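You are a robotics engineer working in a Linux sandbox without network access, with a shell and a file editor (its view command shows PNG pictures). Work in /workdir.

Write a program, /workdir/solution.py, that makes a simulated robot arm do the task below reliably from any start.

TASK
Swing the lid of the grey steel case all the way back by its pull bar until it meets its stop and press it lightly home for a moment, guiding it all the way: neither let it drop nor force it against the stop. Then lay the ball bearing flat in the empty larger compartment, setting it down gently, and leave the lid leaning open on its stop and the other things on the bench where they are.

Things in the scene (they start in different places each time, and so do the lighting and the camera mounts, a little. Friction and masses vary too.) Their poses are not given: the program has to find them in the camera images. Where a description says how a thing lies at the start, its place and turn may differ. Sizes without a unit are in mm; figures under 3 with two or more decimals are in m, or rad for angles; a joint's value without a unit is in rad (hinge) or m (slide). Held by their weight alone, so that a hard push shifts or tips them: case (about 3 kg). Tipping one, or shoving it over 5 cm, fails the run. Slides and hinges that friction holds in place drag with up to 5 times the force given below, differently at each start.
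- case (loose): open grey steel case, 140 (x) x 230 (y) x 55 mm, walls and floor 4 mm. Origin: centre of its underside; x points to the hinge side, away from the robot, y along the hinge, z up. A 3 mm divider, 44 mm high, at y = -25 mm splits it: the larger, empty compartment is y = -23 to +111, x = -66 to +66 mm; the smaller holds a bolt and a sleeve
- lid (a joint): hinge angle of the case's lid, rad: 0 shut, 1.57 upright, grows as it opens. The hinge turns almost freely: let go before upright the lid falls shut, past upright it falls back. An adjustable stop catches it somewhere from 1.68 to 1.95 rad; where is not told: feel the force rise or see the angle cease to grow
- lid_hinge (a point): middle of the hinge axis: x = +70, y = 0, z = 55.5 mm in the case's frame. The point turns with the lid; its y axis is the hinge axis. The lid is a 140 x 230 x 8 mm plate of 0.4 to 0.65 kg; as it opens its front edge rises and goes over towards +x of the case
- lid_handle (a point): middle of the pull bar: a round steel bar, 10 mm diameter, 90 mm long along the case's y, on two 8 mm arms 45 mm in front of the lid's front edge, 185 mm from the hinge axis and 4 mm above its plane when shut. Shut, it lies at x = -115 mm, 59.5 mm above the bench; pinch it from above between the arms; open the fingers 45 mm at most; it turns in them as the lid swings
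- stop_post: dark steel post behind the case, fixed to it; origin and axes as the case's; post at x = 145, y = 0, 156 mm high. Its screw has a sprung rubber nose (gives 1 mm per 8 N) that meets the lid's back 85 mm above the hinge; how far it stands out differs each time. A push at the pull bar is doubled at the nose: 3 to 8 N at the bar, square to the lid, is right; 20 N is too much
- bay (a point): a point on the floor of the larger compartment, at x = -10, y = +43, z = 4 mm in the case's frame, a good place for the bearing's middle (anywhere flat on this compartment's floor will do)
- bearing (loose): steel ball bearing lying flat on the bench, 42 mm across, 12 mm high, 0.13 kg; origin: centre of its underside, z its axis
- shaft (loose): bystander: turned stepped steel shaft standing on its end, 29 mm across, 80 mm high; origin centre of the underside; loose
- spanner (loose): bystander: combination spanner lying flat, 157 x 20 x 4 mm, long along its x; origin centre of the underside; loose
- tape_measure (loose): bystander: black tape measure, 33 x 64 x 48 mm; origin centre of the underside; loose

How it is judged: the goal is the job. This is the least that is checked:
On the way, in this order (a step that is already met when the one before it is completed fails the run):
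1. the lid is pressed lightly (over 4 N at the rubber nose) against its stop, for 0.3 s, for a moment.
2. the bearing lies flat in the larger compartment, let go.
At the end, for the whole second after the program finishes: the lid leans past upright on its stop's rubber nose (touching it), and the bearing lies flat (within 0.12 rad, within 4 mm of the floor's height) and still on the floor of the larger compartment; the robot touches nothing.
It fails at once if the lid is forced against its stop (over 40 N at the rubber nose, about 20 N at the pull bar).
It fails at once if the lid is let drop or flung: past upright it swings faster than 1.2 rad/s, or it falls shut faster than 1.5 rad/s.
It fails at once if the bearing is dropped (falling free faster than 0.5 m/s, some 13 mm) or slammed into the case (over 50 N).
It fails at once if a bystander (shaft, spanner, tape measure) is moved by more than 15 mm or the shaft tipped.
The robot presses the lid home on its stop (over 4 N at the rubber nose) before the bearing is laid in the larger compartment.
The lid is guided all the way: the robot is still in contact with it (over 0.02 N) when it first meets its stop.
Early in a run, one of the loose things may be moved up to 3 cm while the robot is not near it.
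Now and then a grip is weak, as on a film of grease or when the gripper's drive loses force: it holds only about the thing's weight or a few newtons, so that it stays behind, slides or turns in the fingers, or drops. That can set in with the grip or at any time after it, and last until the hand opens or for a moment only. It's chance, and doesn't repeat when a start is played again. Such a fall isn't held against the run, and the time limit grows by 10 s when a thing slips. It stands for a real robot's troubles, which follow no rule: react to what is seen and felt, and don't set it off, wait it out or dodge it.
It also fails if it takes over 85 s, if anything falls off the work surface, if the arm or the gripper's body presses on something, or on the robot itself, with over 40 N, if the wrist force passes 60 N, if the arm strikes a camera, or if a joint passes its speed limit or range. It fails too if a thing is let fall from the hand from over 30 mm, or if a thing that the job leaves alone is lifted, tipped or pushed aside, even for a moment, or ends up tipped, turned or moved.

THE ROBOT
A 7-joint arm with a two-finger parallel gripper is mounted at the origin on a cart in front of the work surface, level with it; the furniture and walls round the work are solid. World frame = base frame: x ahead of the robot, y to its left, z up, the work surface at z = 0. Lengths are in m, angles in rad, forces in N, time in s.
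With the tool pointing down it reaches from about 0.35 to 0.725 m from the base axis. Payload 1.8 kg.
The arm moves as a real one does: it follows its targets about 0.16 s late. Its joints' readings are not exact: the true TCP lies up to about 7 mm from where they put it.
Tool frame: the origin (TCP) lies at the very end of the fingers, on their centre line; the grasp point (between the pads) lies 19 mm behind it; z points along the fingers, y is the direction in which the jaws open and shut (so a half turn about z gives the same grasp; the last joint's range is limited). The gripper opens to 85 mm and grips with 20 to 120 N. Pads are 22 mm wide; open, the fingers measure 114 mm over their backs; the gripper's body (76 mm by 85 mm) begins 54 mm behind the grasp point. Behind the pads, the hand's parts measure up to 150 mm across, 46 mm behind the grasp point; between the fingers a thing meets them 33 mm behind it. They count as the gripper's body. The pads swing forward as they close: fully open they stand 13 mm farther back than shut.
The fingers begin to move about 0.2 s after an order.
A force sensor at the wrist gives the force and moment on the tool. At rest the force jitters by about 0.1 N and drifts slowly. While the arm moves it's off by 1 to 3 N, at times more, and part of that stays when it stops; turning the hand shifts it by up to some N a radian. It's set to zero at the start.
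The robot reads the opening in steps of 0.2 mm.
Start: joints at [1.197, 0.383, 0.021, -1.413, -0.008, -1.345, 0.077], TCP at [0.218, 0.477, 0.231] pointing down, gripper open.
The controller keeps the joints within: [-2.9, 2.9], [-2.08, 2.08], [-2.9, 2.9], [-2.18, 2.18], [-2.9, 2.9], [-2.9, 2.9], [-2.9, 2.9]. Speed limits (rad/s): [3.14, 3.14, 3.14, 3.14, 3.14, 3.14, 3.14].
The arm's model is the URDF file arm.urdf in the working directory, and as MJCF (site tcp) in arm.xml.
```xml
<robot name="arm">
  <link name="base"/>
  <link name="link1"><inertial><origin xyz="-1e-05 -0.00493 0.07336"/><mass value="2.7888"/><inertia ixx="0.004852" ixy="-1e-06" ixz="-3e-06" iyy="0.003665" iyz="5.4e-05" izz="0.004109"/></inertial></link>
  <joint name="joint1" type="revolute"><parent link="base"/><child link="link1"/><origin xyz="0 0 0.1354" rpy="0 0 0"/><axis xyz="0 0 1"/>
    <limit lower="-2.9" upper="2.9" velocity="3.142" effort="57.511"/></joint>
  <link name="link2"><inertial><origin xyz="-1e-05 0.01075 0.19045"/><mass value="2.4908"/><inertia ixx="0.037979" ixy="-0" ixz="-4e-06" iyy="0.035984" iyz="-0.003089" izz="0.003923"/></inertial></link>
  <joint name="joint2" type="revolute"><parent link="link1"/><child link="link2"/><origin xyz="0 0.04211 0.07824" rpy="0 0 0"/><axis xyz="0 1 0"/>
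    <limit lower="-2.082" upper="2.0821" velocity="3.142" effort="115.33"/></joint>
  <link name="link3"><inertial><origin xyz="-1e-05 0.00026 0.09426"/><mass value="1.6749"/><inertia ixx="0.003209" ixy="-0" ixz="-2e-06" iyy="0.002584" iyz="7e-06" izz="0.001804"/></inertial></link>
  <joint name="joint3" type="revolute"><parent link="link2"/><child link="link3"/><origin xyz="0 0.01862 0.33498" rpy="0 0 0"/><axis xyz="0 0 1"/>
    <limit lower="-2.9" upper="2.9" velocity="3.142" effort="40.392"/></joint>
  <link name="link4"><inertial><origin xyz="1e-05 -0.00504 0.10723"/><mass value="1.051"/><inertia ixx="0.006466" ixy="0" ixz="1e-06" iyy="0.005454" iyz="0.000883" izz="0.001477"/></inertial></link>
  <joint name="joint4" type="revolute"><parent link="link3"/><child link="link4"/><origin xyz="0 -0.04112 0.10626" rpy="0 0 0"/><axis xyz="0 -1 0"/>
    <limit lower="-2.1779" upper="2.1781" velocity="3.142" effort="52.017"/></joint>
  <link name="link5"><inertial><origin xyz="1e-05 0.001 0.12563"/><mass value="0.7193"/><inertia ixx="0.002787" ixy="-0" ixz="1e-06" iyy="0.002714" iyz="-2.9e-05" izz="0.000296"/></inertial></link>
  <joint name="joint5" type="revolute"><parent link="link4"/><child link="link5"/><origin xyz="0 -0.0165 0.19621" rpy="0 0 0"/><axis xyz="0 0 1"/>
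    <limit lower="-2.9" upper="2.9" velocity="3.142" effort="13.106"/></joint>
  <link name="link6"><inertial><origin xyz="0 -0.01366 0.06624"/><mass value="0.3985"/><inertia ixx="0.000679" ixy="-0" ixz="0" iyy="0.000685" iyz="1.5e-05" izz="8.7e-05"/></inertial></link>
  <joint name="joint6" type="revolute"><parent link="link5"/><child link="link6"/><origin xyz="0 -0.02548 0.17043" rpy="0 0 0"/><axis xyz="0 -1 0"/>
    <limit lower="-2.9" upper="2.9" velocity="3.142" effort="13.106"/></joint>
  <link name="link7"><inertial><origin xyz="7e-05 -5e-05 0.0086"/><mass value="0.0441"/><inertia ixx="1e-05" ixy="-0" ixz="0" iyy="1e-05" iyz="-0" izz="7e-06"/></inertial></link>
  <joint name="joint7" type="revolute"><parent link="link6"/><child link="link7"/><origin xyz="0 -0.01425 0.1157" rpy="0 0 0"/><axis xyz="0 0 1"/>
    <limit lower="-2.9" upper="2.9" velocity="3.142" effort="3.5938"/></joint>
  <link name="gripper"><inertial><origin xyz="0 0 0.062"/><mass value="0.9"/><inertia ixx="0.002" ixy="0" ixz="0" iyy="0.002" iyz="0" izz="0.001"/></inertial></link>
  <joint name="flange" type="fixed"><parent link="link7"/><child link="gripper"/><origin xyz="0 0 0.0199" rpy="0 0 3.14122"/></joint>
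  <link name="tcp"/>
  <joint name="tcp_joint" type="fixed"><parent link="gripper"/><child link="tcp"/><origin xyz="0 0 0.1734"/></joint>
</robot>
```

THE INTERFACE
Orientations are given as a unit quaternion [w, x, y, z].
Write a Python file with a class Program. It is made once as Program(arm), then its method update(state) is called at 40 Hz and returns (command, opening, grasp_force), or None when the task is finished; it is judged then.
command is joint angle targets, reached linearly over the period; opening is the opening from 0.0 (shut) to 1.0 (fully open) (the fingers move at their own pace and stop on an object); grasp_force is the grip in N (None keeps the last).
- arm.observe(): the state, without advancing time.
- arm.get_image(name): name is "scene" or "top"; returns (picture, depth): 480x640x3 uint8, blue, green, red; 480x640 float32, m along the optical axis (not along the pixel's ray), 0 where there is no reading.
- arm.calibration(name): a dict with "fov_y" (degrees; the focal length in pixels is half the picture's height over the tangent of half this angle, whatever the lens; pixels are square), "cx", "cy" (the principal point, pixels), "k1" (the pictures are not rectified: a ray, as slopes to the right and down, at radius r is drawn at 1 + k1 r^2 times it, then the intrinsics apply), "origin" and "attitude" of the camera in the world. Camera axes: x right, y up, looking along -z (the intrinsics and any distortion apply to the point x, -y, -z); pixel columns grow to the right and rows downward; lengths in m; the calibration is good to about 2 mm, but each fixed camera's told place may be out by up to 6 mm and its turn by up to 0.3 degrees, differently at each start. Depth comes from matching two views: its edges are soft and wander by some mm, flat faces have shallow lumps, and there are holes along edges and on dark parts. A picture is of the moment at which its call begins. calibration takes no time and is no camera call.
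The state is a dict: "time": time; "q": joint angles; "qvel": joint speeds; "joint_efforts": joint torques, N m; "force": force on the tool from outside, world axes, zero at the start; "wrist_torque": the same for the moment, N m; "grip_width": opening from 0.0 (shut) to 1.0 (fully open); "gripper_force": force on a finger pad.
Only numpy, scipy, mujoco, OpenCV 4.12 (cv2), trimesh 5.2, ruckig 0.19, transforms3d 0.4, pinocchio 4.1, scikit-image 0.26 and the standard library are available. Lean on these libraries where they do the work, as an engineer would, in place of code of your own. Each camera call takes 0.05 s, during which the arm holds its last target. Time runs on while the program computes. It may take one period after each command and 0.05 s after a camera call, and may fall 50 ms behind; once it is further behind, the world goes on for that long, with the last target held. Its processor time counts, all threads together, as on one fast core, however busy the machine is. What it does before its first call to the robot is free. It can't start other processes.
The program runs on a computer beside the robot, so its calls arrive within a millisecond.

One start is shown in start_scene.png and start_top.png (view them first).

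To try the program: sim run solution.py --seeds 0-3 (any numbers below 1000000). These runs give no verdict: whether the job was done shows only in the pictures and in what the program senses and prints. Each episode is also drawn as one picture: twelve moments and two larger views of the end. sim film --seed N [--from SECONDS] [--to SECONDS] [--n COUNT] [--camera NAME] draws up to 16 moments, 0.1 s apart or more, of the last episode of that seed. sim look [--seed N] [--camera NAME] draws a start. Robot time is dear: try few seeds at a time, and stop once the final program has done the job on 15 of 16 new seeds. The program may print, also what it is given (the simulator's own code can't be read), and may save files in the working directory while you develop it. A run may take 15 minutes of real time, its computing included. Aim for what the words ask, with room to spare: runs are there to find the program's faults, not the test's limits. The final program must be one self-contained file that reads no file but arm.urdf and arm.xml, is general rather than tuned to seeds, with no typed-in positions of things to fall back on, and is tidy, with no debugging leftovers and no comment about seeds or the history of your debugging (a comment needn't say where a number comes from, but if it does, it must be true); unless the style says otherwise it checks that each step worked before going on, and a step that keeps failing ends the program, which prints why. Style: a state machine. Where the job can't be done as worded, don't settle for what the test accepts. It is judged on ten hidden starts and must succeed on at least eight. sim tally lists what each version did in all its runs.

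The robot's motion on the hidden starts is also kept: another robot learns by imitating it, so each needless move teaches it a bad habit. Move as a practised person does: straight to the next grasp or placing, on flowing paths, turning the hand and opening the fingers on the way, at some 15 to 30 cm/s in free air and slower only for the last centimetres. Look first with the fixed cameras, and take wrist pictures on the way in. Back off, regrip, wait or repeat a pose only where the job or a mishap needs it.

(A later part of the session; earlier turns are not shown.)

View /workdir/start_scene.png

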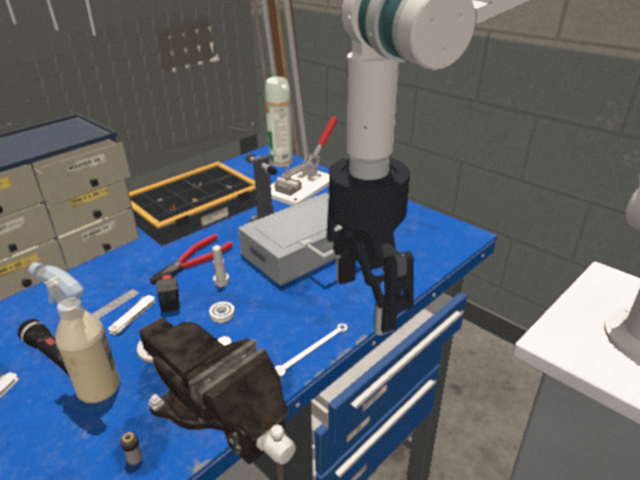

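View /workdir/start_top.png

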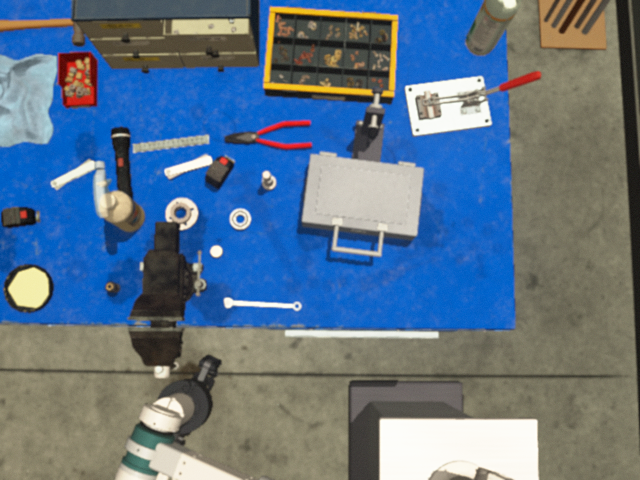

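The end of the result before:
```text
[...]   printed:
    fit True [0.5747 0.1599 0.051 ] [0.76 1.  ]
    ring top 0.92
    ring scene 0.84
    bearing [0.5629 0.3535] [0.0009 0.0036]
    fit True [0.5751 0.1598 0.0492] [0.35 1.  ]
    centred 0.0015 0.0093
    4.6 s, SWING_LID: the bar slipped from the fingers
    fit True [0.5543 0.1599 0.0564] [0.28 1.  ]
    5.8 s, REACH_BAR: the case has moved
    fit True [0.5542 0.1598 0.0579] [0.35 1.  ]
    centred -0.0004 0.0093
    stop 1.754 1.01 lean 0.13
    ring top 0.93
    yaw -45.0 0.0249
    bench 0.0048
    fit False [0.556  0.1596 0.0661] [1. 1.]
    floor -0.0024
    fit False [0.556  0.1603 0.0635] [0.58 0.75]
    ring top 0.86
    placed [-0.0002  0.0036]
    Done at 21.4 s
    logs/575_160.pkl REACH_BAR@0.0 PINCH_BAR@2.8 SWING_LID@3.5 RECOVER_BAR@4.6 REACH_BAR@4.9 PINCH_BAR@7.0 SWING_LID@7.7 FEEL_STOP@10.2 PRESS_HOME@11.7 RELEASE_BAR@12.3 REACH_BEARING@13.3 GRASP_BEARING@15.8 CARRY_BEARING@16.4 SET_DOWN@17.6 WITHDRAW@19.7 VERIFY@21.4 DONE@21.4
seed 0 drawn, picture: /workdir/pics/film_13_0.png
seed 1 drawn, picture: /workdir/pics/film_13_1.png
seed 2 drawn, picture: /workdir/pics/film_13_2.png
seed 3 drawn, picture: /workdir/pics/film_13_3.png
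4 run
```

```bash
cd /workdir; rm pics/part*; sim film --seed 1 --from 6 --to 11.2 --n 16 --camera scene; python plot.py logs/575_160.pkl 2 13; ls logs; python - <<'E'
import pickle,numpy as np
np.set_printoptions(precision=1,suppress=True,linewidth=200)
for f,a,b in (('575_160',4.1,4.7),('514_107',4.1,4.5)):
  d=pickle.load(open(f'logs/{f}.pkl','rb'));L=d['log']
  yaw=d['case'][1]; c,s=np.cos(yaw),np.sin(yaw); R=np.array([[c,-s,0],[s,c,0],[0,0,1]])
  for l in L:
    if a<l['time']<b: print(f"{l['time']:.3f} w{l['grip_width']*85:.1f} p{l['gripper_force']:.1f}",(l['hand'][:3]-np.r_[d['case'][0],0])@R*1e3,l['force']@R)
E
```

View /workdir/pics/part_0_1.png

View /workdir/pics/m.png

```text
picture: /workdir/pics/part_0_1.png
514_107.pkl
526_74.pkl
575_160.pkl
4.125 w9.1 p19.4 [-110.2    2.5   88.9] [ 0.8 -0.6 -4.8]
4.150 w9.1 p19.4 [-109.4    2.5   92.6] [ 0.9 -0.7 -4.6]
4.175 w9.1 p19.3 [-108.6    2.5   96.5] [ 1.  -0.2 -4.3]
4.200 w9.1 p19.3 [-107.7    2.5  100.2] [ 2.2 -0.4 -4.3]
4.225 w9.1 p19.2 [-106.8    2.5  104.1] [ 1.5 -0.5 -4.2]
4.250 w9.1 p19.2 [-105.7    2.5  107.9] [ 0.4 -1.3 -3.8]
4.275 w9.1 p19.2 [-104.6    2.5  111.6] [ 0.7 -0.7 -4. ]
4.300 w9.1 p19.1 [-103.4    2.5  115.4] [-0.2 -1.1 -3.6]
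4.325 w9.1 p0.0 [-100.8    2.7  119.5] [ 0.5 -0.8 -1.9]
4.350 w9.1 p0.0 [-98.1   3.1 124. ] [-0.1 -1.2 -0.7]
4.375 w9.1 p0.0 [-95.7   3.7 128.4] [ 0.2 -0.2  0.2]
4.400 w9.1 p0.0 [-93.6   4.  132.4] [0.5 0.2 0.4]
4.425 w9.1 p0.0 [-91.8   4.3 136.2] [-0.   0.5 -0. ]
4.450 w9.1 p0.0 [-90.    4.4 139.9] [-1.1  0.3  0.7]
4.475 w9.1 p0.0 [-88.5   4.5 143.6] [-1.   0.9  0.9]
4.500 w9.1 p0.0 [-86.5   4.7 147.1] [-1.1  0.6 -0.5]
4.525 w9.1 p0.0 [-84.3   4.9 150.7] [-0.5  1.1 -0.2]
4.550 w6.6 p0.0 [-82.    5.1 154.2] [-0.4  1.5  0.2]
4.575 w3.2 p0.0 [-79.8   5.3 157.6] [-0.7  0.6  0.4]
4.600 w0.6 p0.0 [-77.5   5.5 161. ] [-0.6  0.8  0.2]
4.625 w0.2 p0.0 [-75.1   5.7 164.3] [-1.4  0.8  0.5]
4.650 w0.0 p0.0 [-72.8   5.8 167.3] [0.1 0.5 0.8]
4.675 w0.0 p0.0 [-70.7   5.7 169.9] [0.4 0.4 0.7]
4.125 w9.1 p19.2 [-112.6   -4.1   92.6] [ 1.8 -3.2 -3.9]
4.150 w9.1 p19.2 [-111.9   -4.1   96.3] [ 1.8 -2.6 -4.1]
4.175 w9.1 p19.1 [-111.    -4.1  100. ] [ 1.7 -3.  -3.6]
4.200 w9.1 p19.1 [-110.    -4.1  103.7] [ 2.3 -2.4 -2.8]
4.225 w9.1 p19.1 [-109.    -4.2  107.5] [ 1.7 -2.8 -3. ]
4.250 w9.1 p19.0 [-107.9   -4.2  111.3] [ 1.7 -2.6 -3.1]
4.275 w9.1 p2.2 [-104.2   -3.2  115.3] [ 4.2  0.2 -1.6]
4.300 w9.1 p16.1 [-102.4   -2.   119.6] [ 2.1  0.3 -2.1]
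4.325 w9.1 p16.8 [-101.2   -2.   123.5] [ 0.6 -1.2 -1.8]
4.350 w9.1 p16.7 [-99.9  -2.  127.2] [ 1.6 -1.9 -3.2]
4.375 w9.1 p16.6 [-98.6  -2.  130.7] [-0.2 -0.3 -2.6]
4.400 w9.1 p16.6 [-97.2  -2.  134.2] [ 0.  -1.1 -3. ]
4.425 w9.1 p16.6 [-95.8  -2.  137.7] [-0.  -1.9 -3.5]
4.450 w9.1 p16.6 [-94.2  -2.  141.1] [ 1.3 -0.8 -4.6]
4.475 w9.1 p16.5 [-92.7  -2.  144.5] [ 1.2 -0.6 -4.9]
Traceback (most recent call last):
  File "/workdir/plot.py", line 19, in <module>
    F=g('force')@R; a=(g('hand')[:,:3]-g('hinge'))@R; ang=np.arctan2(a[:,2],-a[:,0])
                                       ~^^^^^^^^^
  File "/workdir/plot.py", line 18, in <lambda>
    g=lambda k:np.array([l[k] for l in L]); t=g('time'); yaw=d['case'][1]; c,s=np.cos(yaw),np.sin(yaw); R=np.array([[c,-s,0],[s,c,0],[0,0,1]])
               ~~~~~~~~^^^^^^^^^^^^^^^^^^^
ValueError: setting an array element with a sequence. The requested array has an inhomogeneous shape after 1 dimensions. The detected shape was (431,) + inhomogeneous part.
```

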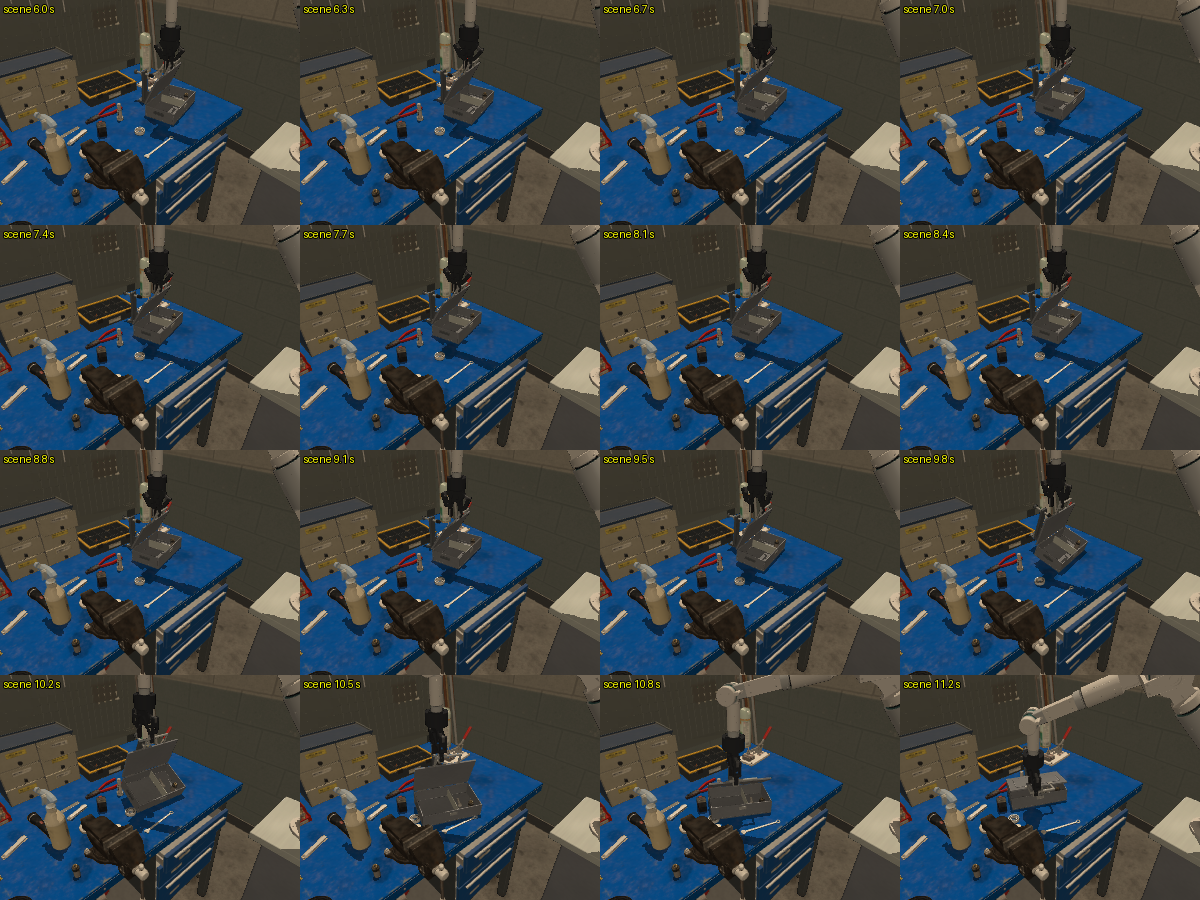

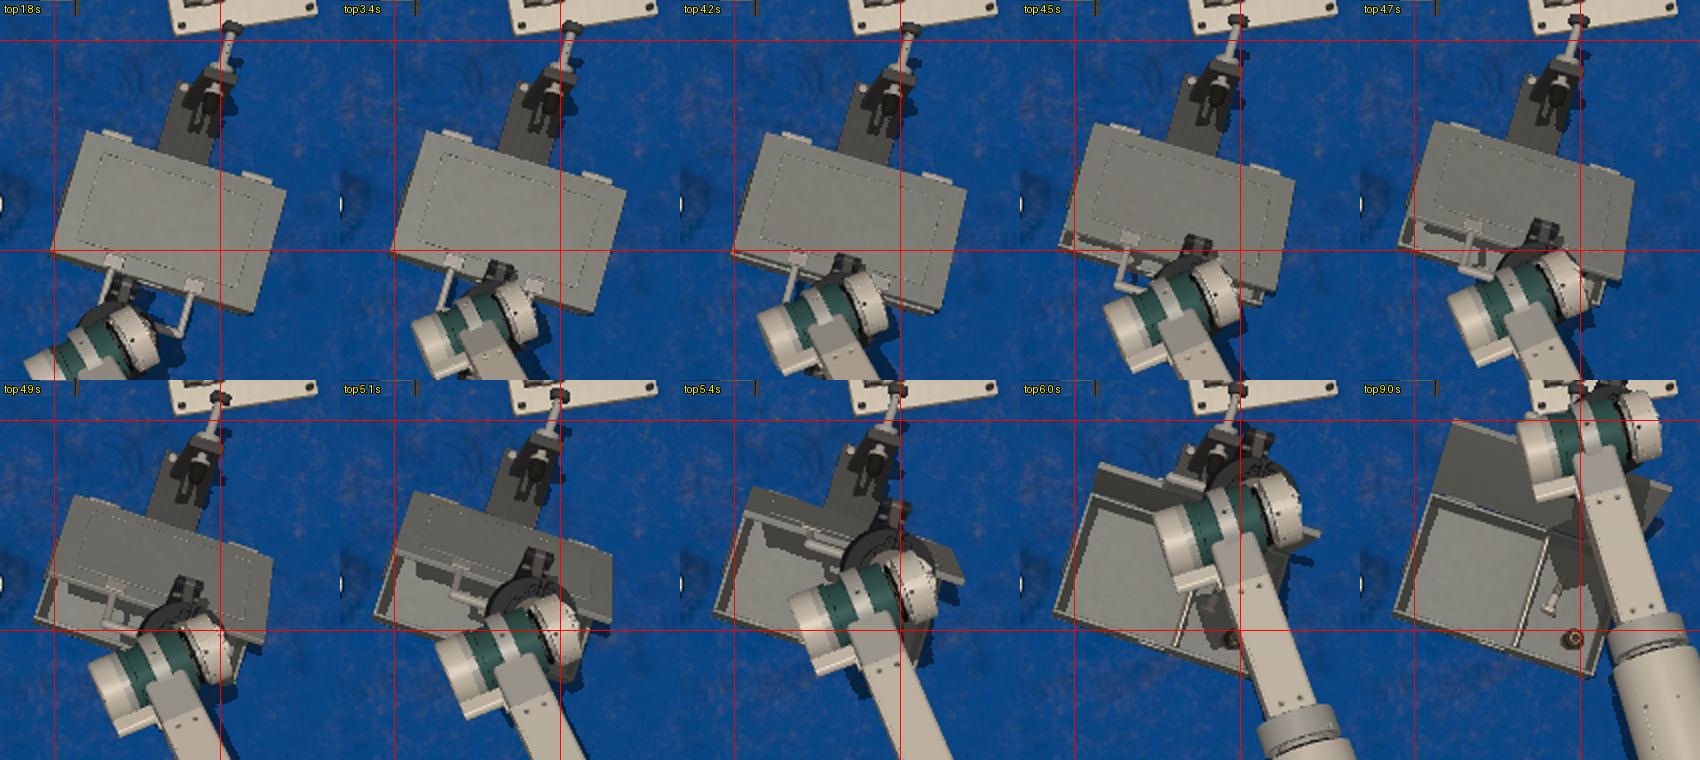

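```bash
cd /workdir; rm pics/part*; for p in "4.2 4.6" "6 8.4" "9.0 9.3" "9.5 9.7"; do set -- $p; sim film --seed 1 --from $1 --to $2 --n 2 --camera scene >/dev/null; done; python - <<'E'
import cv2,glob,numpy as np
T=[]
for f in sorted(glob.glob('pics/part*')):
    im=cv2.imread(f)
    for k in (0,600):
        a=cv2.resize(im[60:260,k+260:k+400],None,fx=3,fy=3,interpolation=cv2.INTER_CUBIC); a=cv2.convertScaleAbs(a,alpha=1.8); a[:16,:90]=im[:16,k:k+90]
        T.append(a)
cv2.imwrite('pics/m.png',np.vstack([np.hstack(T[:4]),np.hstack(T[4:])]))
E
cat > watch.py <<'E'
import sys; sys.path.insert(0,'/workdir')
import numpy as np, cv2, solution as S
class Program:
    def __init__(s,arm):
        s.c=S.Camera(arm,'top'); s.q=arm.observe()['q']; s.prev=None; s.next=0
    def update(s,st):
        if st['time']>=s.next:
            s.next+=.25; s.c.shoot(); g=cv2.GaussianBlur(s.c.red,None,1.5)
            if s.prev is not None:
                m=abs(g-s.prev)>45; m[335:]=0
                if m.sum()>15: print('moved',round(st['time'],2),m.sum(),np.argwhere(m).mean(0).round()); return None
            s.prev=g
        return None if st['time']>8 else (s.q,1.,None)
E
sim run watch.py --seeds 0-11 | grep -E "seed .*ran|moved"
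```

View /workdir/pics/m.png

```text
seed 0: ran (9.37 s)
seed 1: ran (9.37 s)
seed 2: ran (9.37 s)
seed 3: ran (9.37 s)
seed 4: ran (9.37 s)
seed 5: ran (9.37 s)
seed 6: ran (9.37 s)
seed 7: ran (9.37 s)
seed 8: ran (9.37 s)
seed 9: ran (9.37 s)
seed 10: ran (9.37 s)
seed 11: ran (9.37 s)
```

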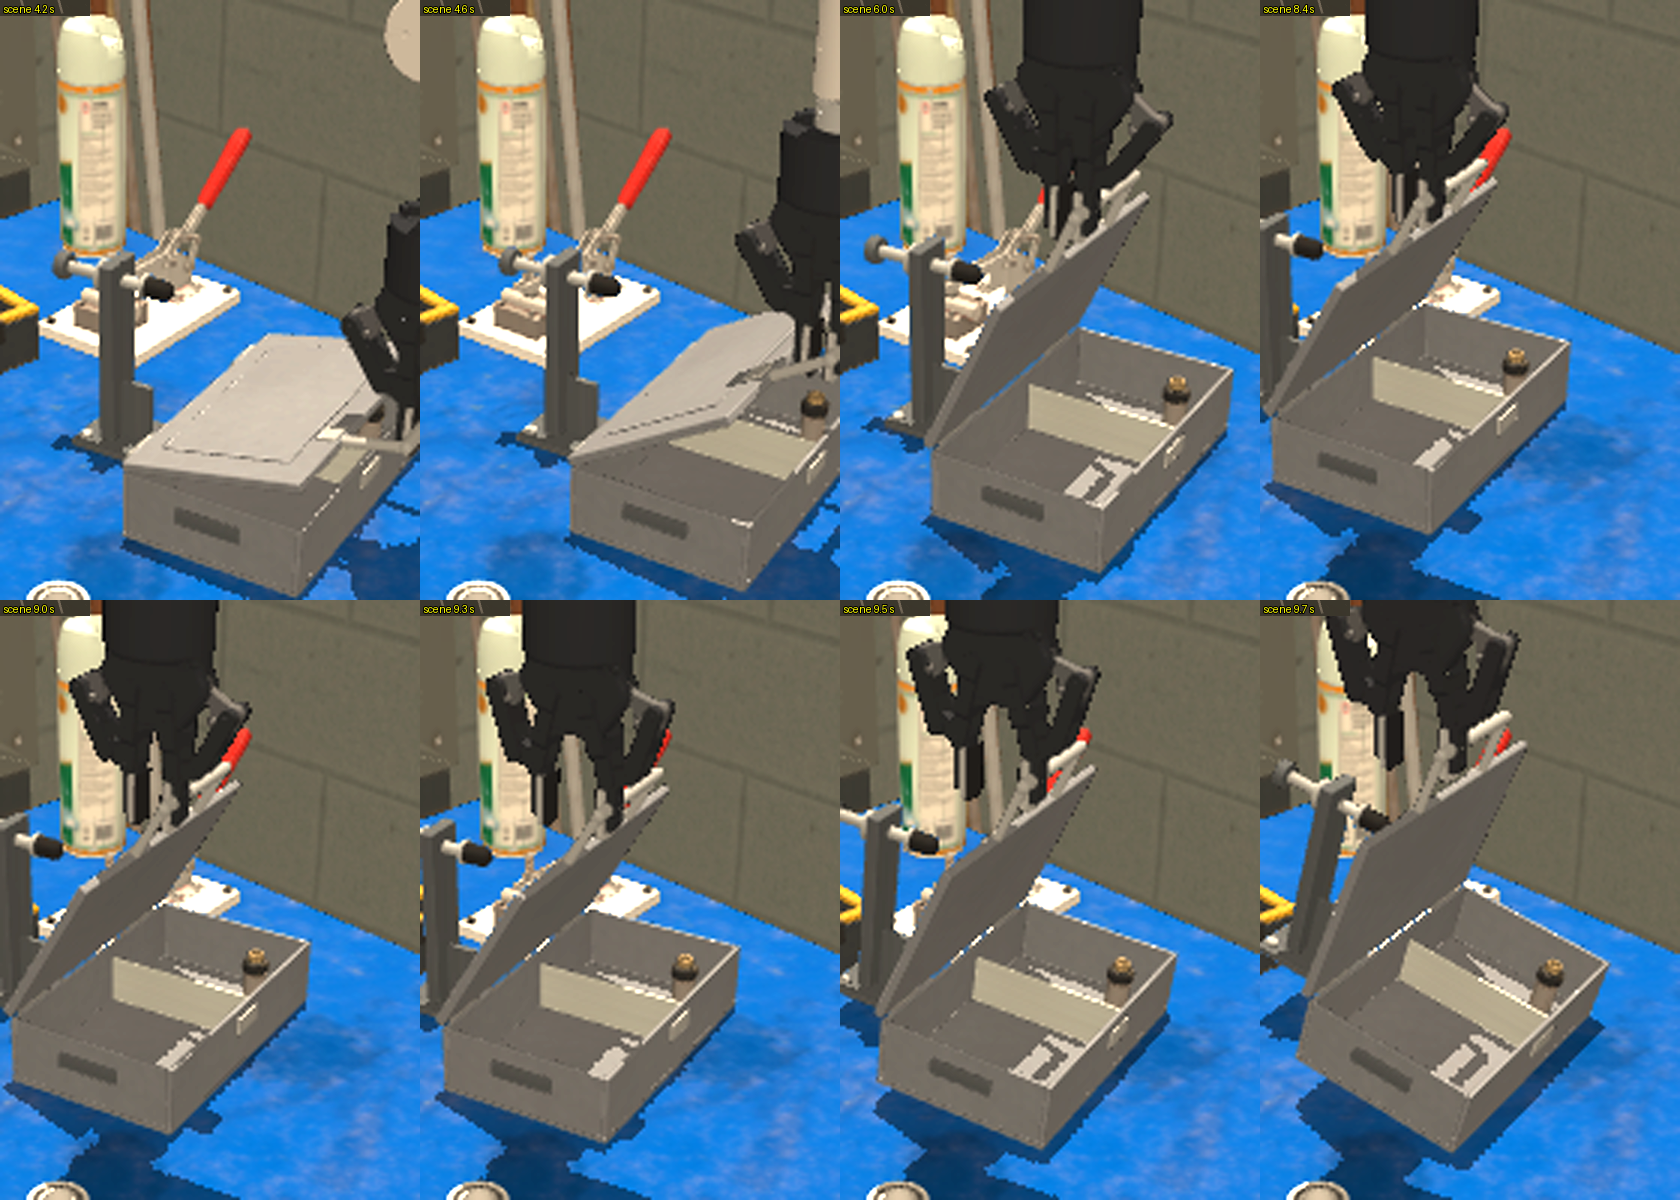

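```bash
cd /workdir; cat > watch.py <<'E'
import sys; sys.path.insert(0,'/workdir')
import numpy as np, cv2, solution as S
P=print
S.print=lambda *a:None
class Program(S.Program):
    def reach_bar(s):
        s.opening=S.BAR_OPENING
        s.mover.go(s.above(s.case.bar,0.15,s.case.yaw)); c0=s.case; b0=s.bearing
        while s.time<7:
            yield from s.wait(.15)
            s.top.shoot(); c=S.fit_case(s.top,c0,True); b=S.find_bearing(s.top,b0,.05)
            if c and np.linalg.norm(c.xy-c0.xy)>.004: P('case moved',round(s.time,2),c0.to_local(c.xy).round(3),round(c.yaw-c0.yaw,3),'hand',c0.to_local(s.hand[:2]).round(3),s.hand[2].round(3)); break
            if b is not None and np.linalg.norm(b-b0)>.004: P('bearing moved',round(s.time,2),(b-b0).round(3)); break
        return S.State.DONE
E
sim run watch.py --seeds 0-5 | grep -E "seed .*(ran|stop)|moved|Error"
```

```text
seed 0: ran (4.63 s)
    case moved 3.27 [0.006 0.015] -0.001 hand [-0.121 -0.002] 0.149
seed 1: ran (5.23 s)
    case moved 3.88 [-0.013 -0.015] -0.003 hand [-0.113 -0.001] 0.15
seed 2: ran (2.43 s)
    bearing moved 1.07 [0.01  0.027]
seed 3: ran (5.28 s, 0.05 s of it while the program computed)
    case moved 3.92 [-0.019  0.001] 0.0 hand [-0.113  0.004] 0.15
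seed 4: ran (5.23 s)
    case moved 3.88 [-0.01   0.015] 0.002 hand [-0.113  0.001] 0.15
seed 5: ran (3.63 s)
    case moved 2.27 [0.011 0.02 ] -0.0 hand [-0.151  0.041] 0.166
```

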